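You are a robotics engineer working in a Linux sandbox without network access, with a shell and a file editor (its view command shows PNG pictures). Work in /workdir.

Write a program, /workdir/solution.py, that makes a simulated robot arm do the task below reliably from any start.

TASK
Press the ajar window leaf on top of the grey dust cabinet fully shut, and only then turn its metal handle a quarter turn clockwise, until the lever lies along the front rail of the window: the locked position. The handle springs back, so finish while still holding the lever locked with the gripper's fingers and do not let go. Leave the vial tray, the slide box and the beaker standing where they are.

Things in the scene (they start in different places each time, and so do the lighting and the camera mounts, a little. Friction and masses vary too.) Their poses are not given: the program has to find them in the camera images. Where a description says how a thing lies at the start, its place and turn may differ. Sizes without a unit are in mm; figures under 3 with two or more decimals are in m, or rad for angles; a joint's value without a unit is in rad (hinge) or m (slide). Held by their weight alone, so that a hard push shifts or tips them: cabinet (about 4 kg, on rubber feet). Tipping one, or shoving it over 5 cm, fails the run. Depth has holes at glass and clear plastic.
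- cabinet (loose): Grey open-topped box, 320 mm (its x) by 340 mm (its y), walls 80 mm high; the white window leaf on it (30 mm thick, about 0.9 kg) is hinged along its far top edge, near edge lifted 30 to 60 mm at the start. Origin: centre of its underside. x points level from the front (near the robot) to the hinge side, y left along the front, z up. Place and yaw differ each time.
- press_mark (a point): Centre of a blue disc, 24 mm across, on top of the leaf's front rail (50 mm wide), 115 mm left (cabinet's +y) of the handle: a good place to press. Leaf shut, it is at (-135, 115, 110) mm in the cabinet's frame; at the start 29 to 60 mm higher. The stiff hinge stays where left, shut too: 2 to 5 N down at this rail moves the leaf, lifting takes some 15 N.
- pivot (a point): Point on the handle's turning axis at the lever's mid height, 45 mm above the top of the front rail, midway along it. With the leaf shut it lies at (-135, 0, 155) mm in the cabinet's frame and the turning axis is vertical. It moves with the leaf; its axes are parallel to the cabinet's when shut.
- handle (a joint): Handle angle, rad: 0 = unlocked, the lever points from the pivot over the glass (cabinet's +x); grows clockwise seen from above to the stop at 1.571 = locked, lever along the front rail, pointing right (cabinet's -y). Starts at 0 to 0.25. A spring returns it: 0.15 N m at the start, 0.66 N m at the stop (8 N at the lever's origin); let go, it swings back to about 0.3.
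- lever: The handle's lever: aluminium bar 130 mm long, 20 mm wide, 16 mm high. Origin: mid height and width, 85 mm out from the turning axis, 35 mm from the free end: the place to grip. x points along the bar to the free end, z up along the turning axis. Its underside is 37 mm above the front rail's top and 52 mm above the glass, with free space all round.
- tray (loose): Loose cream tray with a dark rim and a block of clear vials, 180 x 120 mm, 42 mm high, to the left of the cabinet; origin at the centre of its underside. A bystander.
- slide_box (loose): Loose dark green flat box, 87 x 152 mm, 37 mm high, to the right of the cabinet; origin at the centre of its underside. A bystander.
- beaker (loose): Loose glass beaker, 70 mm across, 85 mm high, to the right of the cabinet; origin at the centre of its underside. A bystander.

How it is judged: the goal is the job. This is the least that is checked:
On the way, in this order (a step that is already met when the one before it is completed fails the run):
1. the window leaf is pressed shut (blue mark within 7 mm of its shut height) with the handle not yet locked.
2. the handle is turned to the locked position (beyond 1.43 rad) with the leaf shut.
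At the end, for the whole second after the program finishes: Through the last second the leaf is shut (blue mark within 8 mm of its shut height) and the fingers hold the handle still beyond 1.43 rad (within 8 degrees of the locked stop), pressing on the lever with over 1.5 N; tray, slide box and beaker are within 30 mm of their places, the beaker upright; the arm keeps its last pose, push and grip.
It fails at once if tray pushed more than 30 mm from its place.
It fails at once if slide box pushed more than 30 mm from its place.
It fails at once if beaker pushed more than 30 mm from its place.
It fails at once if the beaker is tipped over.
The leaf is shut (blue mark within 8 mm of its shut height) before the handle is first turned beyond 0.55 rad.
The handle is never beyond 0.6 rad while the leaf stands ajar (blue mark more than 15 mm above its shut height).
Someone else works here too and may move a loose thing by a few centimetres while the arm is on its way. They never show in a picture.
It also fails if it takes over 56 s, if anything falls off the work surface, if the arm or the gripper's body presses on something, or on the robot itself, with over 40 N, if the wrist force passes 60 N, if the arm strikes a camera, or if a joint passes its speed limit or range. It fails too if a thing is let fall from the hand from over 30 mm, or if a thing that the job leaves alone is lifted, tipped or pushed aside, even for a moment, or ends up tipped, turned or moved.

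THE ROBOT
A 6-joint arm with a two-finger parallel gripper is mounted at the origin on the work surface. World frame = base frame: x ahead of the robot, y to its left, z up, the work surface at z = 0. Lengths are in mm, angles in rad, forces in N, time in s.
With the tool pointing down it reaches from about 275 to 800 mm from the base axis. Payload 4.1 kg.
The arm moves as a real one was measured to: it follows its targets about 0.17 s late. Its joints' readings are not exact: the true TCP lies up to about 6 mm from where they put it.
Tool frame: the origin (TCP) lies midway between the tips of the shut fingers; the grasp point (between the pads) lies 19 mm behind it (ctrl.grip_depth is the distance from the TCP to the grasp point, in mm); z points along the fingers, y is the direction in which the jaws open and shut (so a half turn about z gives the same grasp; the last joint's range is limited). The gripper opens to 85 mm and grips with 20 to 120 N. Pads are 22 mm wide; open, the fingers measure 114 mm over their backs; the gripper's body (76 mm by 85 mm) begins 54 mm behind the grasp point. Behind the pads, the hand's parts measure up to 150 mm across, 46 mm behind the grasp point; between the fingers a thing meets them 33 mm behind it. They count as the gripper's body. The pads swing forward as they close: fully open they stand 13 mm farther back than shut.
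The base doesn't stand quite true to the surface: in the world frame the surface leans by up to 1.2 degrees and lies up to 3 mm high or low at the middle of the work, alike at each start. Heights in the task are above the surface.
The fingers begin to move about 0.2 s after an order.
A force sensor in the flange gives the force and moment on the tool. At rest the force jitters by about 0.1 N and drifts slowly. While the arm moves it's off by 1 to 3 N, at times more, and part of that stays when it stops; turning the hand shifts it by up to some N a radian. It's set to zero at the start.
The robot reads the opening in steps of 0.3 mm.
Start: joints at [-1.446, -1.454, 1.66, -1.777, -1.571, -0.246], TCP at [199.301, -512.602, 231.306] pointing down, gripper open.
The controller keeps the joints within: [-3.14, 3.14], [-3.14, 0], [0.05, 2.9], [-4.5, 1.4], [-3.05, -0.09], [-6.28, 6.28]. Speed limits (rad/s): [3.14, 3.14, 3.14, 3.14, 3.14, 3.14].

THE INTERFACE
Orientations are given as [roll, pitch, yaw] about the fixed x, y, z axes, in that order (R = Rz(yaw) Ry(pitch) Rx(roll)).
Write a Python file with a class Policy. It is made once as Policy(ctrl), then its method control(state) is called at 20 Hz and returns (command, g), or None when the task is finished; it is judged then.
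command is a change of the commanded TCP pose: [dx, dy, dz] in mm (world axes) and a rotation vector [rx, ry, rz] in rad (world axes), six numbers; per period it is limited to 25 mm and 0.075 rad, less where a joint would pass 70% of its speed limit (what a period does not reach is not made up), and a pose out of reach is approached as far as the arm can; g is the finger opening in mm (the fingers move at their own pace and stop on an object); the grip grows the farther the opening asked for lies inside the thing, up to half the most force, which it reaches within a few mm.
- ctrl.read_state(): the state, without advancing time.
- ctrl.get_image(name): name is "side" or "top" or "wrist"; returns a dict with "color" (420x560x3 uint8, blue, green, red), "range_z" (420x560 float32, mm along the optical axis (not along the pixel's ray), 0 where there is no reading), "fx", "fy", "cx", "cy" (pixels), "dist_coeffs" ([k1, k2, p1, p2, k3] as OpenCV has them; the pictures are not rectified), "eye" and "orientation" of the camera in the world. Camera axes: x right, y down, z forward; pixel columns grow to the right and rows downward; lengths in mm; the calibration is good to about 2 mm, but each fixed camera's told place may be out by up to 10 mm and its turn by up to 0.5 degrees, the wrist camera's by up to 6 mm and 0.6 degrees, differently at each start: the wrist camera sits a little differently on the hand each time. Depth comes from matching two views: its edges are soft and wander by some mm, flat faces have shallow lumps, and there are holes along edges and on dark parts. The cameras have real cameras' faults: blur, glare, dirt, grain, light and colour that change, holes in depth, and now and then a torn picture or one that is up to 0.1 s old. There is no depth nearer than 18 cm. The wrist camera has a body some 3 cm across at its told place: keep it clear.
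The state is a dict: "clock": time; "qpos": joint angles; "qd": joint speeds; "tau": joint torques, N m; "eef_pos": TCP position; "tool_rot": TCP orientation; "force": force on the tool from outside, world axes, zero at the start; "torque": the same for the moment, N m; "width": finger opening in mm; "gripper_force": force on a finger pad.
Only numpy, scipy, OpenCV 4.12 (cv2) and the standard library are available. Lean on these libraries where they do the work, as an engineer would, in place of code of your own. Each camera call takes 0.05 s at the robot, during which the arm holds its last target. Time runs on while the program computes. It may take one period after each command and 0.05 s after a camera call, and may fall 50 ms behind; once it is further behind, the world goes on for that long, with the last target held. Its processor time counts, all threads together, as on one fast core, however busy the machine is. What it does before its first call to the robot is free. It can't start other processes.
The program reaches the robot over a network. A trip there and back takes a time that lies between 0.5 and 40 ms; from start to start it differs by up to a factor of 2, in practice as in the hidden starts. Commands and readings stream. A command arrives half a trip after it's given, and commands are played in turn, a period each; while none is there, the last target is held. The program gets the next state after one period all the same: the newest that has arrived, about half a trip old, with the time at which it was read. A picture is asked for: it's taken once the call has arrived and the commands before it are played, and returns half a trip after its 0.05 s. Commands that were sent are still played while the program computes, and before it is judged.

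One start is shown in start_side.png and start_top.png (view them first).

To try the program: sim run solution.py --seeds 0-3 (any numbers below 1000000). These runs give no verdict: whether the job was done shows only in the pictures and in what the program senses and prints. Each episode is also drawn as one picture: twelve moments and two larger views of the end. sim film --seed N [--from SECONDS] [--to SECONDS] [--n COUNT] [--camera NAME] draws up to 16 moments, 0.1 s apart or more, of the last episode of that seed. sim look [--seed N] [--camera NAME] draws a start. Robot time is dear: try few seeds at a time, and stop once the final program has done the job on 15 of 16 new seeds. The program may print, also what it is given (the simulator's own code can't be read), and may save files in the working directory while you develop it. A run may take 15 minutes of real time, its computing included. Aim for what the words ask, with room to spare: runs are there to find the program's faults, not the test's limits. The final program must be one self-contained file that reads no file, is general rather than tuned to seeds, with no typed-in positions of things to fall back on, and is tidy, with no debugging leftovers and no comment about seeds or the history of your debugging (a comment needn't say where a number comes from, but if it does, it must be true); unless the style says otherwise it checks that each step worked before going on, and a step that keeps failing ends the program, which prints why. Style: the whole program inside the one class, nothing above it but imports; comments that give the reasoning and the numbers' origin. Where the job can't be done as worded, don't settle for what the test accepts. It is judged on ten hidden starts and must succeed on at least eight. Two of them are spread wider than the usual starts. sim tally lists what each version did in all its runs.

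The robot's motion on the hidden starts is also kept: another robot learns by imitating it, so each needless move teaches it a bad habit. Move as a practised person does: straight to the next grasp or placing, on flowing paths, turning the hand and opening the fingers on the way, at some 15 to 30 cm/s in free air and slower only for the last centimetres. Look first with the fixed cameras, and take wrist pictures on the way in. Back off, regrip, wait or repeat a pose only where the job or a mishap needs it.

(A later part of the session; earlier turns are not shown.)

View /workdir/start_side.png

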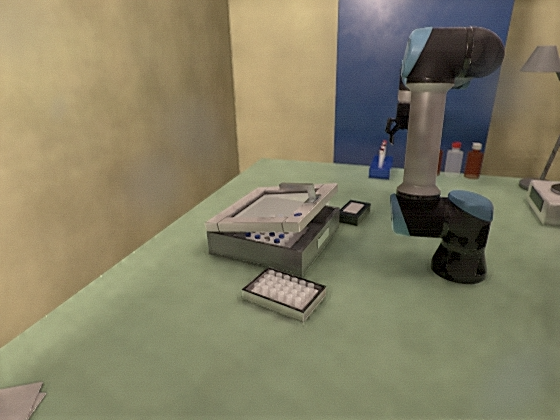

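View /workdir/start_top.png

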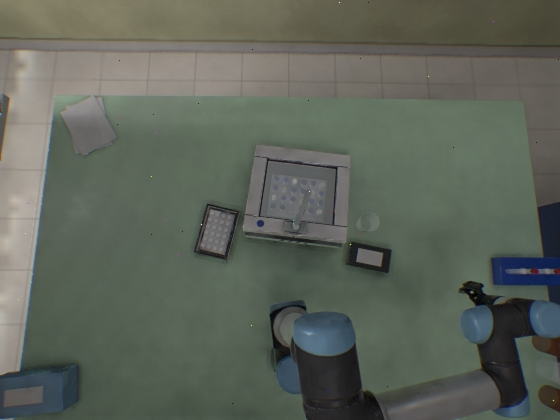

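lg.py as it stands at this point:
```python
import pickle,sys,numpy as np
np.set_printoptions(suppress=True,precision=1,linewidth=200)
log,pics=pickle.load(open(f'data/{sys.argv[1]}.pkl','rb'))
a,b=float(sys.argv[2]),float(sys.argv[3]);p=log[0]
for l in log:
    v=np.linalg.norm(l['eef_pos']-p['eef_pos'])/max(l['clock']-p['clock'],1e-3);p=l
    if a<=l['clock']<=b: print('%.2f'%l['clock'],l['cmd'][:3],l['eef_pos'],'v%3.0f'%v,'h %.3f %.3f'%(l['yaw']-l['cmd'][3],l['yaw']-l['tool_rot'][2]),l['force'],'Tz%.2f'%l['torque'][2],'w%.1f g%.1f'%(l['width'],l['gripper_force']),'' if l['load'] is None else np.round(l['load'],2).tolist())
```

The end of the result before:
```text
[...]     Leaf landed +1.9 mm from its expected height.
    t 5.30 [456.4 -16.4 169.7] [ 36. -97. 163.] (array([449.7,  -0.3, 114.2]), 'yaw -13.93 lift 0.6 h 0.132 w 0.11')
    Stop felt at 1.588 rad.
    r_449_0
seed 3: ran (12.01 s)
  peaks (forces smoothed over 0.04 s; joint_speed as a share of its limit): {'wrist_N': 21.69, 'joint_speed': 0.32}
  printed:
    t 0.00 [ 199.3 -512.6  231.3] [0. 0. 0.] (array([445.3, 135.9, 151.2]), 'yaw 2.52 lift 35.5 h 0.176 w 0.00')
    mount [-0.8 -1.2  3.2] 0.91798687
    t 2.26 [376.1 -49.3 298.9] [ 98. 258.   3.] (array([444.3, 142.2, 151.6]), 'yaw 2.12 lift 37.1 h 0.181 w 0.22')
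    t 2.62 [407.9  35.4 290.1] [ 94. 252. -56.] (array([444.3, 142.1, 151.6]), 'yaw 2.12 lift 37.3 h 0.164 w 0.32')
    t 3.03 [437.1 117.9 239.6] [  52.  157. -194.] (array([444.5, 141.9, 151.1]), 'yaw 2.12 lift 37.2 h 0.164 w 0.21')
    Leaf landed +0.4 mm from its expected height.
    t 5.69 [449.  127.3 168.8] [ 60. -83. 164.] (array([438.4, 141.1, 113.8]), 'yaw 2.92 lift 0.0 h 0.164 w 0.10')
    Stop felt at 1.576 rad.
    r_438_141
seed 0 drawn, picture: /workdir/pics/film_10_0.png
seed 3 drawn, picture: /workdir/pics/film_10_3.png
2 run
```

```bash
cd /workdir; python3 lg.py r_449_0 0 12
```

View /workdir/pics/film_10_0.png

```text
0.00 [ 200.1 -511.1  231.7] [ 199.3 -512.6  231.3] v  0 h 0.959 0.961 [0. 0. 0.] Tz0.00 w85.5 g0.0 
0.16 [ 201.6 -508.1  232.6] [ 199.3 -512.6  231.3] v  0 h 0.954 0.961 [-0.2  0.1 -0.2] Tz0.01 w85.5 g0.0 
0.21 [ 204.  -503.6  233.8] [ 199.4 -512.4  231.3] v  4 h 0.947 0.961 [-0.5 -0.3 -0.1] Tz-0.00 w85.5 g0.0 
0.26 [ 207.1 -497.7  235.5] [ 199.8 -511.6  231.5] v 18 h 0.937 0.960 [-0.6 -0.3 -0.5] Tz0.01 w85.5 g0.0 
0.31 [ 211.  -490.2  237.6] [ 200.7 -509.9  232. ] v 40 h 0.925 0.957 [-1.2 -1.4 -0.2] Tz-0.01 w85.5 g0.0 
0.36 [ 215.7 -481.2  240.1] [ 202.2 -507.   232.7] v 68 h 0.910 0.952 [-1.  -0.2 -0.3] Tz0.01 w80.8 g0.0 
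0.41 [ 221.1 -470.8  243. ] [ 204.4 -502.8  233.9] v 98 h 0.893 0.946 [-1.5 -1.2 -0.2] Tz-0.01 w74.3 g0.0 
0.46 [ 227.4 -458.9  246.4] [ 207.4 -497.1  235.5] v131 h 0.874 0.936 [-1.8 -1.4 -0.5] Tz-0.02 w67.4 g0.0 
0.51 [ 233.6 -446.9  249.8] [ 211.1 -490.1  237.5] v164 h 0.855 0.925 [-1.7 -0.5 -0.7] Tz-0.00 w60.2 g0.0 
0.56 [ 239.8 -435.   253.1] [ 215.7 -481.6  240. ] v199 h 0.835 0.911 [-1.9  0.  -1.3] Tz0.01 w52.7 g0.0 
0.61 [ 246.1 -423.1  256.5] [ 220.9 -471.8  242.8] v229 h 0.816 0.895 [-1.5 -0.6  0.1] Tz0.02 w45.2 g0.0 
0.66 [ 252.3 -411.2  259.8] [ 226.6 -461.2  245.9] v250 h 0.796 0.878 [-1.8  0.2 -0.3] Tz-0.00 w37.4 g0.0 
0.71 [ 258.5 -399.2  263.1] [ 232.6 -450.   249.1] v262 h 0.777 0.859 [-2.6 -0.5  0. ] Tz0.01 w29.6 g0.0 
0.76 [ 264.8 -387.3  266.4] [ 238.7 -438.5  252.4] v269 h 0.758 0.841 [-3.3 -1.3  0.2] Tz-0.01 w21.5 g0.0 
0.81 [ 271.  -375.4  269.7] [ 244.8 -426.8  255.7] v273 h 0.738 0.822 [-2.4 -0.8 -0.4] Tz-0.00 w13.7 g0.0 
0.86 [ 277.3 -363.4  272.9] [ 251.1 -415.   259. ] v275 h 0.719 0.802 [-1.1 -1.9 -0.5] Tz-0.01 w5.9 g0.0 
0.91 [ 283.5 -351.4  276.1] [ 257.3 -403.1  262.4] v276 h 0.699 0.783 [-2.2 -0.8 -1.2] Tz0.00 w0.3 g0.0 
0.96 [ 289.8 -339.5  279.3] [ 263.5 -391.2  265.6] v277 h 0.680 0.764 [-2.7 -0.3 -0.9] Tz0.00 w0.0 g0.0 
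1.01 [ 296.  -327.5  282.4] [ 269.8 -379.3  268.9] v277 h 0.660 0.744 [-1.6  0.3 -0.9] Tz0.01 w0.0 g0.0 
1.06 [ 302.3 -315.5  285.4] [ 276.  -367.4  272.1] v277 h 0.641 0.725 [-2.6  0.6 -0.3] Tz0.00 w0.0 g0.0 
1.11 [ 308.6 -303.5  288.4] [ 282.3 -355.4  275.3] v277 h 0.621 0.705 [-2.2  0.6 -1.2] Tz0.02 w0.0 g0.0 
1.16 [ 314.9 -291.4  291.3] [ 288.6 -343.4  278.4] v277 h 0.602 0.686 [-2.5 -0.2  0.1] Tz0.01 w0.0 g0.0 
1.21 [ 321.1 -279.4  294.1] [ 294.9 -331.5  281.6] v277 h 0.582 0.667 [-1.9  0.6 -0.7] Tz-0.00 w0.0 g0.0 
1.26 [ 327.5 -267.3  296.7] [ 301.1 -319.5  284.5] v277 h 0.562 0.647 [-3.1  0.1 -0. ] Tz0.01 w0.0 g0.0 
1.31 [ 333.8 -255.2  299.3] [ 307.4 -307.5  287.5] v277 h 0.543 0.627 [-4.7  0.7 -0.8] Tz0.02 w0.0 g0.0 
1.36 [ 340.1 -243.1  301.7] [ 313.7 -295.4  290.4] v277 h 0.523 0.608 [-3.6  1.6 -1.2] Tz0.02 w0.0 g0.0 
1.41 [ 346.4 -231.   304. ] [ 320.  -283.4  293.1] v277 h 0.503 0.588 [-3.4  1.1 -0.7] Tz0.02 w0.0 g0.0 
1.46 [ 352.8 -218.8  306.1] [ 326.3 -271.4  295.8] v277 h 0.484 0.569 [-3.2 -0.7 -1.1] Tz0.01 w0.0 g0.0 
1.51 [ 359.1 -206.7  308. ] [ 332.6 -259.3  298.4] v277 h 0.464 0.549 [-2.9  0.1 -0.7] Tz0.01 w0.0 g0.0 
1.56 [ 365.5 -194.5  309.7] [ 338.9 -247.2  300.8] v277 h 0.444 0.529 [-4.9  0.3 -0.2] Tz0.02 w0.0 g0.0 
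1.61 [ 371.9 -182.3  311.2] [ 345.3 -235.1  303.1] v277 h 0.424 0.510 [-3.8  0.6 -0. ] Tz0.03 w0.0 g0.0 
1.66 [ 378.3 -170.   312.3] [ 351.6 -223.   305.2] v277 h 0.404 0.490 [-4.1  0.2 -0.1] Tz0.03 w0.0 g0.0 
1.71 [ 384.7 -157.7  313.2] [ 358.  -210.8  307.2] v277 h 0.384 0.470 [-3.7 -0.1 -0.4] Tz0.02 w0.0 g0.0 
1.76 [ 391.1 -145.5  313.6] [ 364.3 -198.6  308.9] v277 h 0.364 0.450 [-4.7  0.1 -1.4] Tz0.02 w0.0 g0.0 
1.81 [ 397.5 -133.2  313.6] [ 370.7 -186.5  310.4] v277 h 0.344 0.430 [-4.8 -0.2 -0.7] Tz0.03 w0.0 g0.0 
1.86 [ 407.7 -113.5  312.5] [ 377.1 -174.2  311.5] v277 h 0.320 0.417 [-4.1 -1.3 -0.4] Tz0.03 w0.0 g0.0 
1.98 [ 413.9 -101.2  311. ] [ 390.4 -148.3  313.1] v250 h 0.301 0.375 [-4.5 -0.  -0. ] Tz0.03 w0.0 g0.0 
2.02 [420.  -88.9 308.7] [ 394.9 -139.6  313.2] v196 h 0.283 0.361 [-5.1 -1.3 -1.1] Tz0.01 w0.0 g0.0 
2.08 [425.9 -76.8 305.5] [ 400.5 -129.   312.9] v240 h 0.266 0.344 [-5.9 -1.3 -0.1] Tz0.02 w0.0 g0.0 
2.12 [431.6 -64.9 301.1] [ 406.5 -117.4  312. ] v262 h 0.250 0.326 [-6.4 -0.8 -0.5] Tz0.04 w0.0 g0.0 
2.17 [437.  -53.4 295.5] [ 412.6 -105.4  310.5] v270 h 0.235 0.308 [-6.6 -0.8  0. ] Tz0.04 w0.0 g0.0 
2.23 [444.8 -36.5 283.3] [418.7 -93.3 308.3] v273 h 0.207 0.285 [-6.5 -1.3  0.6] Tz0.03 w0.0 g0.0 
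2.33 [448.9 -27.3 273.6] [430.1 -69.4 301.1] v254 h 0.194 0.251 [-5.1  1.1 -1. ] Tz0.03 w0.0 g0.0 
2.38 [452.3 -19.6 262.7] [434.2 -60.7 297.3] v206 h 0.182 0.240 [-6.9 -1.9  0.4] Tz0.03 w0.0 g0.0 
2.43 [454.8 -13.8 251.6] [439.  -51.1 291.5] v245 h 0.173 0.226 [-5.9 -0.8  0.4] Tz0.04 w0.0 g0.0 
2.48 [456.7  -9.5 240.6] [443.5 -41.4 283.8] v264 h 0.166 0.213 [-6.3 -1.4 -0.4] Tz0.03 w0.0 g0.0 
2.53 [458.   -6.4 230. ] [447.5 -32.5 274.7] v266 h 0.161 0.200 [-8.3 -0.8  1. ] Tz0.05 w0.0 g0.0 
2.58 [459.2  -3.6 214. ] [450.9 -24.8 264.8] v260 h 0.150 0.189 [-5.7 -0.1  0.3] Tz0.04 w0.0 g0.0 
2.70 [459.6  -2.8 205.4] [455.7 -12.4 242.5] v222 h 0.143 0.170 [-6.5 -0.1 -2.4] Tz0.04 w0.0 g0.0 
2.75 [459.9  -2.3 197.7] [457.1  -9.6 235.3] v156 h 0.138 0.164 [-6.3 -0.6  0.8] Tz0.03 w0.0 g0.0 
2.80 [460.   -2.1 190.9] [458.2  -7.2 226.7] v179 h 0.134 0.158 [-5.6 -1.4 -0.7] Tz0.04 w0.0 g0.0 
2.85 [460.  -2. 185.] [458.9  -5.4 217.7] v185 h 0.133 0.152 [-6.3 -2.1  0. ] Tz0.05 w0.0 g0.0 
2.90 [460.1  -2.  180.2] [459.4  -4.2 209.2] v173 h 0.132 0.146 [-5.7 -1.5 -0.1] Tz0.04 w0.0 g0.0 
2.95 [460.1  -2.  176.2] [459.7  -3.3 201.3] v158 h 0.132 0.141 [-6.2 -0.9  0.5] Tz0.05 w0.0 g0.0 
3.00 [460.1  -2.  172.2] [459.9  -2.8 194.4] v140 h 0.132 0.138 [-6.7 -2.3 -0.5] Tz0.05 w0.0 g0.0 
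3.05 [460.1  -2.  168.2] [460.   -2.4 188.3] v121 h 0.132 0.135 [-5.6 -1.7 -0.4] Tz0.04 w0.0 g0.0 
3.10 [459.   -1.8 164.2] [460.   -2.3 183. ] v105 h 0.132 0.134 [-6.1 -0.6 -0. ] Tz0.05 w0.0 g0.0 
3.15 [457.9  -1.5 160.2] [460.1  -2.2 178.3] v 94 h 0.132 0.133 [-6.4 -1.6 -0.9] Tz0.04 w0.0 g0.0 
3.20 [457.   -1.3 156.2] [460.   -2.1 173.9] v 88 h 0.132 0.133 [-6.9 -1.7 -0.1] Tz0.06 w0.0 g0.0 
3.25 [456.   -1.  152.2] [459.6  -2.  169.8] v 83 h 0.132 0.132 [-8.5 -1.6  5.2] Tz0.03 w0.0 g1.6 
3.30 [455.2  -0.8 148.2] [458.9  -1.8 165.7] v 82 h 0.132 0.132 [-10.1  -1.    3.7] Tz0.04 w0.0 g1.9 
3.35 [454.3  -0.6 144.2] [458.   -1.6 161.7] v 83 h 0.132 0.132 [-9.8 -2.1  4.6] Tz0.05 w0.0 g1.9 
3.40 [453.6  -0.5 140.2] [457.2  -1.4 157.6] v 83 h 0.132 0.132 [-10.7  -1.5   4.7] Tz0.05 w0.0 g1.9 
3.45 [452.8  -0.3 136.2] [456.3  -1.2 153.6] v 82 h 0.132 0.132 [-10.4  -1.5   5. ] Tz0.06 w0.0 g1.9 
3.50 [452.2  -0.1 132.2] [455.5  -1.  149.6] v 82 h 0.132 0.132 [-9.7 -1.1  3.9] Tz0.05 w0.0 g1.9 
3.55 [451.6   0.  128.5] [454.7  -0.9 145.6] v 82 h 0.132 0.132 [-9.7 -2.3  3.4] Tz0.05 w0.0 g1.8 
3.60 [451.2   0.1 125.5] [453.9  -0.7 141.6] v 81 h 0.132 0.132 [-9.8 -2.7  2.8] Tz0.05 w0.0 g1.8 
3.65 [450.9   0.2 123.2] [453.2  -0.5 137.6] v 81 h 0.132 0.132 [-9.1 -2.5  3.1] Tz0.06 w0.0 g1.7 
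3.70 [450.7   0.2 121.7] [452.6  -0.4 133.8] v 77 h 0.132 0.132 [-8.2 -3.   3.2] Tz0.07 w0.0 g1.7 
3.75 [450.6   0.3 121. ] [452.   -0.3 130.4] v 69 h 0.132 0.132 [-7.7 -2.9  2. ] Tz0.06 w0.0 g1.6 
3.80 [450.5   0.3 120.6] [451.6  -0.2 127.5] v 58 h 0.132 0.132 [-6.9 -4.   3.1] Tz0.05 w0.0 g1.5 
3.85 [450.5   0.3 120.2] [451.3  -0.1 125.2] v 47 h 0.132 0.132 [-6.6 -4.2  3. ] Tz0.07 w0.0 g1.5 
3.90 [450.4   0.3 119.8] [451.1  -0.1 123.5] v 33 h 0.132 0.132 [-6.  -4.3  2.2] Tz0.06 w0.0 g1.4 
3.95 [450.4   0.3 119.4] [451.   -0.1 122.4] v 23 h 0.132 0.132 [-6.1 -3.6  2.5] Tz0.06 w0.0 g1.4 
4.00 [450.3   0.3 119. ] [450.9  -0.1 121.6] v 17 h 0.132 0.132 [-6.5 -3.2  2.8] Tz0.07 w0.0 g1.4 
4.05 [450.3   0.3 118.6] [450.8  -0.  120.9] v 13 h 0.132 0.132 [-6.1 -3.2  2.7] Tz0.08 w0.0 g1.4 
4.10 [450.2   0.3 118.2] [450.7  -0.  120.4] v 11 h 0.132 0.132 [-5.9 -3.6  2.8] Tz0.06 w0.0 g1.4 
4.15 [450.2   0.4 117.8] [450.7  -0.  119.9] v  9 h 0.132 0.132 [-6.1 -2.8  3.1] Tz0.07 w0.0 g1.5 
4.20 [450.2   0.4 117.4] [450.6  -0.  119.5] v  9 h 0.132 0.132 [-5.6 -3.3  3.1] Tz0.07 w0.0 g1.4 
4.25 [450.1   0.4 117. ] [450.6   0.  119.1] v  9 h 0.132 0.132 [-5.1 -3.6  3.1] Tz0.06 w0.0 g1.4 
4.30 [450.1   0.4 116.6] [450.5   0.  118.7] v  8 h 0.132 0.132 [-5.1 -3.7  2.6] Tz0.05 w0.0 g1.4 
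4.35 [450.    0.4 116.2] [450.5   0.  118.3] v  8 h 0.132 0.132 [-5.6 -4.2  2.1] Tz0.04 w0.0 g1.4 
4.40 [450.    0.4 115.8] [450.5   0.  117.9] v  8 h 0.132 0.132 [-6.  -3.9  2.3] Tz0.06 w0.0 g1.4 
4.45 [449.9   0.4 115.4] [450.4   0.  117.5] v  8 h 0.132 0.132 [-5.4 -3.8  2.1] Tz0.06 w0.0 g1.4 
4.50 [449.9   0.4 115. ] [450.4   0.  117.1] v  8 h 0.132 0.132 [-5.2 -4.1  2.8] Tz0.05 w0.0 g1.4 
4.55 [449.9   0.4 114.6] [450.3   0.1 116.7] v  8 h 0.132 0.132 [-5.3 -3.8  3. ] Tz0.04 w0.0 g1.4 
4.60 [449.8   0.4 114.2] [450.3   0.1 116.3] v  8 h 0.132 0.132 [-5.3 -3.9  2.9] Tz0.05 w0.0 g1.4 
4.65 [449.8   0.5 113.8] [450.3   0.1 115.9] v  8 h 0.132 0.132 [-5.8 -3.8  2.8] Tz0.05 w0.0 g1.5 
4.70 [449.7   0.5 113.4] [450.2   0.1 115.5] v  8 h 0.132 0.132 [-7.3 -3.5  8.2] Tz0.06 w0.0 g4.1 
4.75 [449.7   0.5 117.3] [450.3   0.1 115.3] v  3 h 0.132 0.132 [-11.6  -2.7  16.8] Tz0.05 w0.0 g8.2 
4.80 [449.8   0.4 122.1] [450.3   0.1 115.2] v  2 h 0.132 0.132 [-14.7  -1.5  23. ] Tz0.05 w0.0 g11.6 
4.85 [450.   -0.1 128.6] [450.2   0.1 115.4] v  4 h 0.132 0.132 [-8.5 -3.9  8.6] Tz0.04 w0.0 g4.5 
4.90 [450.4  -1.4 136.7] [449.9   0.3 116.2] v 19 h 0.132 0.132 [-6.8 -1.2 -1.3] Tz0.05 w0.0 g0.0 
4.95 [451.3  -3.7 146.4] [449.7   0.4 118.8] v 51 h 0.132 0.132 [-6.6 -0.9 -1.9] Tz0.05 w0.0 g0.0 
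5.00 [452.5  -7.1 155.7] [449.8   0.1 123.1] v 87 h 0.132 0.132 [-6.8 -1.4 -1.7] Tz0.05 w0.0 g0.0 
5.05 [454.1 -11.4 164.6] [450.1  -0.7 129.1] v121 h 0.132 0.132 [-6.8 -1.2 -1.5] Tz0.05 w4.7 g0.0 
5.10 [456.  -16.6 173. ] [450.8  -2.2 136.4] v151 h 0.132 0.132 [-8.1 -0.7 -1.8] Tz0.04 w12.2 g0.0 
5.15 [458.2 -22.5 180.7] [451.7  -4.5 144.6] v171 h 0.132 0.132 [-8.8 -1.3 -1.3] Tz0.04 w19.7 g0.0 
5.20 [460.6 -29.2 187.7] [453.   -7.6 153.1] v183 h 0.132 0.132 [-6.9 -1.3 -1.5] Tz0.05 w27.1 g0.0 
5.25 [463.3 -36.6 193.9] [454.5 -11.6 161.6] v190 h 0.132 0.132 [-7.3 -2.8 -0.3] Tz0.03 w34.6 g0.0 
5.30 [468.  -49.5 202.1] [456.4 -16.4 169.7] v193 h 0.132 0.132 [-5.8 -0.5 -1.3] Tz0.04 w42.1 g0.0 
5.41 [471.1 -58.1 206.1] [460.8 -28.3 184.7] v181 h 0.132 0.132 [-6.9 -1.1 -0.1] Tz0.04 w49.9 g0.0 
5.46 [474.4 -67.1 209. ] [462.4 -33.3 189.6] v143 h 0.132 0.132 [-7.9 -0.1 -0.8] Tz0.05 w49.9 g0.0 
5.51 [477.8 -76.3 210.9] [464.9 -39.9 194.6] v174 h 0.132 0.132 [-7.2 -1.3 -0.4] Tz0.06 w49.9 g0.0 
5.56 [481.2 -85.7 211.5] [467.8 -47.7 199.5] v192 h 0.132 0.132 [-7.  -0.6  0.7] Tz0.05 w49.9 g0.0 
5.61 [484.5 -95.  210.7] [470.8 -56.  203.5] v195 h 0.132 0.132 [-6.9 -0.2  0.4] Tz0.06 w49.9 g0.0 
5.66 [ 487.9 -104.2  208.5] [474.  -64.7 206.6] v196 h 0.132 0.132 [-6.  -0.9  0.4] Tz0.04 w49.9 g0.0 
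5.71 [ 491.  -112.9  204.6] [477.3 -73.7 208.6] v195 h 0.132 0.132 [-5.7 -1.9  0.9] Tz0.05 w49.9 g0.0 
5.76 [ 493.8 -120.7  199.1] [480.6 -82.8 209.5] v195 h 0.132 0.132 [-7. -1.  0.] Tz0.06 w49.9 g0.0 
5.81 [ 496.3 -127.5  192.2] [483.9 -91.9 208.9] v194 h 0.132 0.132 [-6.5 -0.4  0.3] Tz0.05 w49.9 g0.0 
5.86 [ 498.2 -132.9  184.1] [ 487.1 -100.8  207. ] v193 h 0.132 0.132 [-6.1 -1.6  0.7] Tz0.03 w49.9 g0.0 
5.91 [ 499.6 -136.7  176.1] [ 490.2 -109.3  203.5] v192 h 0.132 0.132 [-6.4 -1.8  1. ] Tz0.05 w49.9 g0.0 
5.96 [ 500.5 -139.2  168.5] [ 492.9 -117.   198.6] v191 h 0.132 0.132 [-6.2 -1.7  1.2] Tz0.03 w49.9 g0.0 
6.01 [ 501.  -140.8  161.5] [ 495.3 -123.7  192.4] v188 h 0.132 0.132 [-6.4 -0.8  0.3] Tz0.05 w49.9 g0.0 
6.06 [ 501.4 -141.7  155.4] [ 497.2 -129.1  185.4] v182 h 0.132 0.132 [-5.8 -1.4 -0.1] Tz0.05 w49.9 g0.0 
6.11 [ 501.6 -142.2  150.2] [ 498.7 -133.4  178.2] v170 h 0.132 0.132 [-6.5 -1.4  0.3] Tz0.05 w49.9 g0.0 
6.16 [ 501.7 -142.5  145.9] [ 499.7 -136.6  171.1] v157 h 0.132 0.132 [-7.1 -1.2 -0.1] Tz0.06 w49.9 g0.0 
6.21 [ 501.7 -142.6  142.6] [ 500.5 -138.8  164.4] v142 h 0.132 0.132 [-6.8 -2.4 -0.2] Tz0.03 w49.9 g0.0 
6.26 [ 501.7 -142.6  140.5] [ 500.9 -140.3  158.3] v125 h 0.132 0.132 [-7.2 -1.8 -0.6] Tz0.04 w49.9 g0.0 
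6.31 [ 501.7 -142.6  140.5] [ 501.2 -141.2  153. ] v108 h 0.132 0.132 [-7.4 -1.4 -0.3] Tz0.05 w49.9 g0.0 
6.36 [ 501.7 -142.6  140.5] [ 501.4 -141.8  148.6] v 89 h 0.132 0.132 [-6.4 -1.7 -0.4] Tz0.05 w49.9 g0.0 
6.41 [ 501.7 -142.6  140.5] [ 501.5 -142.1  145.4] v 65 h 0.132 0.132 [-6.7 -1.6 -0.5] Tz0.05 w49.9 g0.0 
6.46 [ 501.7 -142.6  140.5] [ 501.6 -142.3  143.3] v 42 h 0.132 0.132 [-6.8 -1.3 -0.4] Tz0.07 w49.9 g0.0 
6.51 [ 501.7 -142.6  140.5] [ 501.6 -142.4  142. ] v 25 h 0.132 0.132 [-7.5 -1.5 -0. ] Tz0.04 w49.9 g0.0 
6.56 [ 501.7 -142.6  140.5] [ 501.6 -142.5  141.4] v 14 h 0.132 0.132 [-7.1 -1.7 -0.5] Tz0.06 w45.2 g0.0 
6.61 [ 501.7 -142.6  140.5] [ 501.7 -142.5  141. ] v  7 h 0.132 0.132 [-6.7 -1.  -0.3] Tz0.04 w38.1 g0.0 
6.66 [ 501.7 -142.6  140.5] [ 501.7 -142.6  140.8] v  4 h 0.132 0.132 [-6.7 -0.8  0.2] Tz0.04 w30.6 g0.0 
6.71 [ 501.7 -142.6  140.5] [ 501.7 -142.6  140.7] v  2 h 0.132 0.132 [-7.  -1.   0.2] Tz0.04 w23.1 g0.9 
6.76 [ 501.5 -143.2  140.6] [ 501.7 -142.7  140.8] v  4 h 0.140 0.132 [-9.1 -1.1  3.9] Tz0.29 w19.0 g54.1 [-2.05, 0.11, 4.15]
6.81 [ 501.  -144.4  140.6] [ 501.7 -142.8  140.8] v  1 h 0.155 0.132 [-8.4 -1.5  3.2] Tz0.28 w19.0 g55.0 [-1.39, 0.1, 3.43]
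6.86 [ 500.2 -146.1  140.6] [ 501.7 -142.8  140.8] v  1 h 0.177 0.133 [-8.7 -1.1  3.2] Tz0.29 w19.0 g55.0 [-1.35, 0.11, 3.46]
6.91 [ 499.1 -148.4  140.6] [ 501.6 -143.1  140.8] v  7 h 0.207 0.137 [-8.4 -0.9  3.5] Tz0.30 w19.0 g54.9 [-1.0, 0.11, 3.79]
6.96 [ 497.7 -151.3  140.6] [ 501.3 -143.8  140.8] v 15 h 0.245 0.146 [-8.  -1.9  2.8] Tz0.30 w19.0 g54.9 [-0.6, 0.11, 3.11]
7.01 [ 495.9 -154.6  140.6] [ 500.8 -145.   140.8] v 25 h 0.290 0.161 [-6.8 -2.2  2. ] Tz0.30 w19.0 g54.9 [0.04, 0.13, 2.29]
7.06 [ 493.5 -158.4  140.6] [ 500.1 -146.6  140.8] v 36 h 0.342 0.182 [-6.2 -1.5  2.3] Tz0.33 w19.0 g54.9 [0.78, 0.17, 2.53]
7.11 [ 490.6 -162.6  140.6] [ 499.1 -148.8  140.9] v 48 h 0.402 0.210 [-5.2 -1.1  1.9] Tz0.31 w19.0 g54.8 [1.66, 0.17, 2.13]
7.16 [ 487.5 -166.6  140.6] [ 497.8 -151.5  140.9] v 60 h 0.462 0.246 [-3.  -1.3  2.6] Tz0.31 w19.0 g54.8 [2.73, 0.19, 2.84]
7.21 [ 484.1 -170.5  140.6] [ 496.  -154.7  140.9] v 73 h 0.522 0.289 [-2.7 -1.9  0.7] Tz0.31 w19.0 g54.8 [3.73, 0.22, 0.99]
7.26 [ 480.6 -174.1  140.6] [ 493.8 -158.2  140.9] v 84 h 0.582 0.338 [-1.6 -1.8  0.5] Tz0.29 w19.0 g54.8 [4.57, 0.24, 0.78]
7.31 [ 476.8 -177.5  140.5] [ 491.2 -162.   140.9] v 91 h 0.642 0.392 [-0.3 -2.4  0.2] Tz0.28 w19.0 g54.8 [4.95, 0.27, 0.42]
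7.36 [ 472.8 -180.7  140.5] [ 488.3 -165.8  140.9] v 96 h 0.702 0.448 [ 0.1 -2.1  1. ] Tz0.27 w19.0 g54.8 [5.11, 0.3, 1.22]
7.41 [ 468.7 -183.6  140.5] [ 485.2 -169.5  140.9] v 98 h 0.762 0.506 [-0.1 -1.7  1.1] Tz0.27 w19.0 g54.9 [5.04, 0.34, 1.37]
7.46 [ 464.3 -186.3  140.4] [ 481.7 -173.1  140.9] v100 h 0.822 0.565 [ 0.4 -1.   1.8] Tz0.29 w19.0 g54.9 [4.82, 0.38, 2.03]
7.51 [ 459.9 -188.7  140.4] [ 478.1 -176.5  140.9] v100 h 0.882 0.624 [ 0.6 -0.8  1.7] Tz0.28 w19.0 g55.0 [4.42, 0.41, 1.92]
7.56 [ 455.2 -190.8  140.4] [ 474.2 -179.7  140.9] v101 h 0.942 0.684 [ 1.4 -1.   2.6] Tz0.28 w19.0 g55.1 [4.15, 0.43, 2.88]
7.61 [ 450.5 -192.7  140.4] [ 470.1 -182.7  140.9] v101 h 1.002 0.743 [ 0.9 -1.3  2.4] Tz0.31 w19.0 g55.1 [3.73, 0.48, 2.67]
7.66 [ 445.7 -194.2  140.4] [ 465.8 -185.4  140.9] v101 h 1.062 0.803 [ 1.3 -1.4  3. ] Tz0.32 w19.0 g55.2 [3.51, 0.51, 3.29]
7.71 [ 440.7 -195.5  140.3] [ 461.4 -187.9  140.9] v101 h 1.122 0.863 [ 1.6 -0.5  2.8] Tz0.32 w19.0 g55.2 [3.23, 0.54, 3.1]
7.76 [ 435.7 -196.4  140.3] [ 456.9 -190.1  140.9] v101 h 1.182 0.923 [ 2.2 -0.8  4.1] Tz0.33 w19.0 g55.2 [3.2, 0.58, 4.32]
7.81 [ 430.8 -197.1  140.3] [ 452.2 -192.   140.9] v101 h 1.240 0.983 [ 3.5 -1.5  3. ] Tz0.34 w19.0 g55.2 [3.12, 0.6, 3.27]
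7.86 [ 426.3 -197.4  140.3] [ 447.4 -193.7  140.9] v101 h 1.294 1.043 [ 4.2 -1.9  4.4] Tz0.36 w19.0 g55.2 [3.11, 0.66, 4.61]
7.91 [ 422.3 -197.5  140.3] [ 442.6 -195.   140.9] v101 h 1.341 1.103 [ 3.9 -0.9  3.6] Tz0.38 w19.0 g55.2 [3.03, 0.71, 3.81]
7.96 [ 418.7 -197.5  140.3] [ 437.7 -196.1  140.9] v 99 h 1.384 1.161 [ 3.3 -2.4  3. ] Tz0.37 w19.0 g55.2 [2.98, 0.71, 3.22]
8.01 [ 415.5 -197.3  140.3] [ 433.  -196.8  140.9] v 95 h 1.421 1.217 [ 4.  -2.7  2.5] Tz0.37 w19.0 g55.2 [2.61, 0.74, 2.79]
8.06 [ 412.8 -197.   140.3] [ 428.6 -197.3  140.9] v 89 h 1.453 1.270 [ 5.  -2.2  2. ] Tz0.38 w19.0 g55.2 [2.38, 0.78, 2.26]
8.11 [ 410.6 -196.8  140.3] [ 424.6 -197.5  140.8] v 81 h 1.479 1.318 [ 5.1 -2.5  2.9] Tz0.37 w19.0 g55.2 [1.92, 0.79, 3.18]
8.16 [ 408.9 -196.5  140.3] [ 420.9 -197.5  140.8] v 73 h 1.500 1.361 [ 5.1 -2.5  2.3] Tz0.41 w19.0 g55.2 [1.38, 0.84, 2.51]
8.21 [ 407.6 -196.3  140.3] [ 417.7 -197.4  140.8] v 65 h 1.515 1.400 [ 4.3 -1.7  3.7] Tz0.39 w19.0 g55.2 [0.92, 0.83, 3.93]
8.26 [ 406.9 -196.2  140.3] [ 414.9 -197.2  140.8] v 56 h 1.523 1.433 [ 6.5 -2.   2.6] Tz0.42 w19.0 g55.2 [0.39, 0.87, 2.89]
8.31 [ 406.6 -196.1  140.3] [ 412.6 -197.   140.8] v 47 h 1.527 1.461 [ 5.4 -1.9  3.1] Tz0.40 w19.0 g55.2 [0.05, 0.86, 3.38]
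8.36 [ 406.3 -196.1  140.3] [ 410.7 -196.8  140.8] v 37 h 1.530 1.483 [ 6.1 -2.7  2.6] Tz0.42 w19.0 g55.2 [-0.23, 0.89, 2.83]
8.41 [ 406.  -196.   140.3] [ 409.4 -196.6  140.8] v 27 h 1.534 1.499 [ 5.9 -1.5  2.8] Tz0.42 w19.0 g55.2 [-0.5, 0.89, 3.04]
8.46 [ 405.7 -195.9  140.3] [ 408.4 -196.5  140.8] v 19 h 1.537 1.511 [ 6.6 -1.4  3.4] Tz0.42 w19.0 g55.3 [-0.62, 0.91, 3.62]
8.51 [ 405.4 -195.9  140.4] [ 407.7 -196.4  140.8] v 14 h 1.541 1.519 [ 7.1 -0.7  2.9] Tz0.41 w19.0 g55.3 [-0.71, 0.9, 3.14]
8.56 [ 405.2 -195.8  140.4] [ 407.2 -196.3  140.8] v 11 h 1.544 1.525 [ 6.8 -1.2  3.3] Tz0.42 w19.0 g55.3 [-0.72, 0.9, 3.53]
8.61 [ 404.9 -195.7  140.4] [ 406.8 -196.2  140.8] v  8 h 1.548 1.530 [ 6.7 -2.2  2.4] Tz0.42 w19.0 g55.3 [-0.52, 0.91, 2.68]
8.66 [ 404.6 -195.6  140.4] [ 406.4 -196.1  140.8] v  7 h 1.551 1.535 [ 6.4 -2.4  2.3] Tz0.41 w19.0 g55.2 [-0.52, 0.91, 2.57]
8.71 [ 404.3 -195.6  140.4] [ 406.1 -196.1  140.8] v  7 h 1.555 1.539 [ 6.8 -2.3  2.7] Tz0.41 w19.0 g55.2 [-0.37, 0.91, 2.98]
8.76 [ 404.  -195.5  140.4] [ 405.8 -196.   140.8] v  6 h 1.558 1.542 [ 7.5 -1.8  2.2] Tz0.42 w19.0 g55.2 [-0.33, 0.93, 2.44]
8.81 [ 403.7 -195.4  140.4] [ 405.5 -195.9  140.8] v  6 h 1.562 1.546 [ 7.1 -2.3  2.1] Tz0.40 w19.0 g55.2 [-0.21, 0.91, 2.33]
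8.86 [ 403.4 -195.4  140.4] [ 405.2 -195.9  140.8] v  6 h 1.565 1.550 [ 7.  -2.3  1.9] Tz0.43 w19.0 g55.2 [-0.16, 0.95, 2.19]
8.91 [ 403.1 -195.3  140.4] [ 404.9 -195.8  140.8] v  6 h 1.569 1.553 [ 7.  -2.7  2.1] Tz0.40 w19.0 g55.1 [-0.01, 0.92, 2.36]
8.96 [ 402.8 -195.2  140.4] [ 404.6 -195.7  140.8] v  6 h 1.572 1.557 [ 6.8 -3.1  2.1] Tz0.40 w19.0 g55.1 [0.05, 0.92, 2.31]
9.01 [ 402.5 -195.2  140.4] [ 404.3 -195.7  140.8] v  6 h 1.576 1.560 [ 6.5 -3.1  2.2] Tz0.40 w19.0 g55.1 [0.14, 0.93, 2.43]
9.06 [ 402.3 -195.1  140.4] [ 404.  -195.6  140.8] v  6 h 1.579 1.564 [ 6.1 -3.2  1.6] Tz0.42 w19.0 g55.1 [0.15, 0.94, 1.89]
9.11 [ 402.  -195.   140.4] [ 403.7 -195.5  140.8] v  6 h 1.583 1.567 [ 6.4 -3.5  1.4] Tz0.40 w19.0 g55.1 [0.22, 0.93, 1.69]
9.16 [ 401.7 -195.   140.4] [ 403.4 -195.5  140.8] v  6 h 1.586 1.571 [ 7.2 -2.8  1.7] Tz0.43 w19.0 g55.1 [0.16, 0.96, 1.91]
9.21 [ 401.4 -194.9  140.4] [ 403.1 -195.4  140.8] v  6 h 1.590 1.574 [ 6.7 -3.6  1.7] Tz0.40 w19.0 g55.1 [0.18, 0.94, 1.95]
9.26 [ 401.1 -194.8  140.4] [ 402.8 -195.3  140.8] v  6 h 1.593 1.578 [ 6.8 -3.2  2.3] Tz0.41 w19.0 g55.1 [0.12, 0.94, 2.56]
9.31 [ 400.8 -194.7  140.4] [ 402.5 -195.3  140.8] v  6 h 1.597 1.581 [ 7.2 -3.5  2. ] Tz0.41 w19.0 g55.1 [0.13, 0.95, 2.3]
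9.36 [ 400.5 -194.7  140.4] [ 402.3 -195.2  140.8] v  6 h 1.600 1.585 [ 7.8 -2.5  1.6] Tz0.41 w19.0 g55.1 [0.01, 0.96, 1.85]
9.41 [ 400.5 -194.7  140.4] [ 402.  -195.1  140.8] v  6 h 1.600 1.588 [ 9.2 -3.5  0.8] Tz0.47 w19.0 g55.1 [0.12, 1.2, 1.03]
9.46 [ 400.5 -194.7  140.4] [ 401.9 -195.1  140.9] v  3 h 1.600 1.592 [12.7 -4.9 -1.7] Tz0.63 w19.0 g55.1 [0.36, 1.67, -1.44]
9.51 [ 400.5 -194.7  140.4] [ 401.8 -195.   140.9] v  2 h 1.600 1.595 [15.8 -5.7 -3.9] Tz0.76 w19.0 g55.2 [0.59, 2.03, -3.68]
9.56 [ 400.5 -194.7  140.4] [ 401.7 -195.   140.9] v  2 h 1.600 1.597 [15.2 -5.1 -3.4] Tz0.84 w19.0 g55.4 [0.08, 2.05, -3.14]
9.61 [ 400.5 -194.7  140.4] [ 401.6 -194.9  140.9] v  2 h 1.600 1.598 [15.6 -5.5 -3. ] Tz0.90 w19.0 g55.6 [0.09, 2.14, -2.75]
9.66 [ 400.5 -194.7  140.4] [ 401.5 -194.9  140.9] v  1 h 1.600 1.598 [15.4 -5.7 -3. ] Tz0.92 w19.0 g55.7 [-0.06, 2.16, -2.76]
9.71 [ 400.5 -194.7  140.4] [ 401.5 -194.9  140.9] v  1 h 1.600 1.599 [15.5 -5.4 -3.2] Tz0.94 w19.0 g55.7 [-0.14, 2.18, -2.89]
9.76 [ 400.5 -194.7  140.4] [ 401.5 -194.9  140.9] v  1 h 1.600 1.599 [15.4 -5.7 -2.9] Tz0.94 w19.0 g55.8 [-0.04, 2.18, -2.66]
9.81 [ 400.5 -194.7  140.4] [ 401.5 -194.9  140.9] v  0 h 1.600 1.599 [15.4 -5.8 -2.9] Tz0.94 w19.0 g55.8 [-0.1, 2.19, -2.62]
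9.86 [ 400.5 -194.7  140.4] [ 401.5 -194.9  140.9] v  0 h 1.600 1.599 [15.1 -5.6 -3.1] Tz0.95 w19.0 g55.8 [-0.04, 2.2, -2.81]
9.91 [ 400.5 -194.7  140.4] [ 401.5 -194.9  140.9] v  0 h 1.600 1.599 [15.4 -5.8 -2.9] Tz0.94 w19.0 g55.8 [-0.04, 2.2, -2.63]
9.96 [ 400.5 -194.7  140.4] [ 401.5 -194.9  140.9] v  0 h 1.600 1.599 [15.7 -5.8 -2.8] Tz0.95 w19.0 g55.8 [-0.07, 2.21, -2.52]
10.01 [ 400.5 -194.7  140.4] [ 401.5 -194.9  140.9] v  0 h 1.600 1.599 [15.6 -5.7 -2.7] Tz0.95 w19.0 g55.8 [-0.09, 2.21, -2.49]
10.06 [ 400.5 -194.7  140.4] [ 401.5 -194.9  140.9] v  0 h 1.600 1.599 [16.  -5.4 -2.8] Tz0.96 w19.0 g55.8 [-0.07, 2.21, -2.5]
10.11 [ 400.5 -194.7  140.4] [ 401.5 -194.9  140.9] v  0 h 1.600 1.599 [15.3 -5.6 -2.8] Tz0.95 w19.0 g55.8 [-0.11, 2.21, -2.49]
10.16 [ 400.5 -194.7  140.4] [ 401.5 -194.9  140.9] v  0 h 1.600 1.599 [15.7 -5.6 -2.8] Tz0.95 w19.0 g55.8 [-0.09, 2.21, -2.5]
10.21 [ 400.5 -194.7  140.4] [ 401.5 -194.9  140.9] v  0 h 1.600 1.599 [15.7 -5.6 -3. ] Tz0.96 w19.0 g55.8 [-0.11, 2.22, -2.72]
10.26 [ 400.5 -194.7  140.4] [ 401.5 -194.9  140.9] v  0 h 1.600 1.599 [15.4 -5.6 -2.8] Tz0.94 w19.0 g55.8 [-0.08, 2.2, -2.52]
10.31 [ 400.5 -194.7  140.4] [ 401.5 -194.9  140.9] v  0 h 1.600 1.599 [15.6 -5.9 -3.1] Tz0.95 w19.0 g55.8 [-0.11, 2.21, -2.86]
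10.36 [ 400.5 -194.7  140.4] [ 401.5 -194.9  140.9] v  0 h 1.600 1.599 [15.7 -5.8 -2.8] Tz0.95 w19.0 g55.8 [-0.06, 2.21, -2.52]
10.41 [ 400.5 -194.7  140.4] [ 401.5 -194.9  140.9] v  0 h 1.600 1.599 [15.4 -5.7 -2.9] Tz0.96 w19.0 g55.8 [-0.06, 2.22, -2.63]
```

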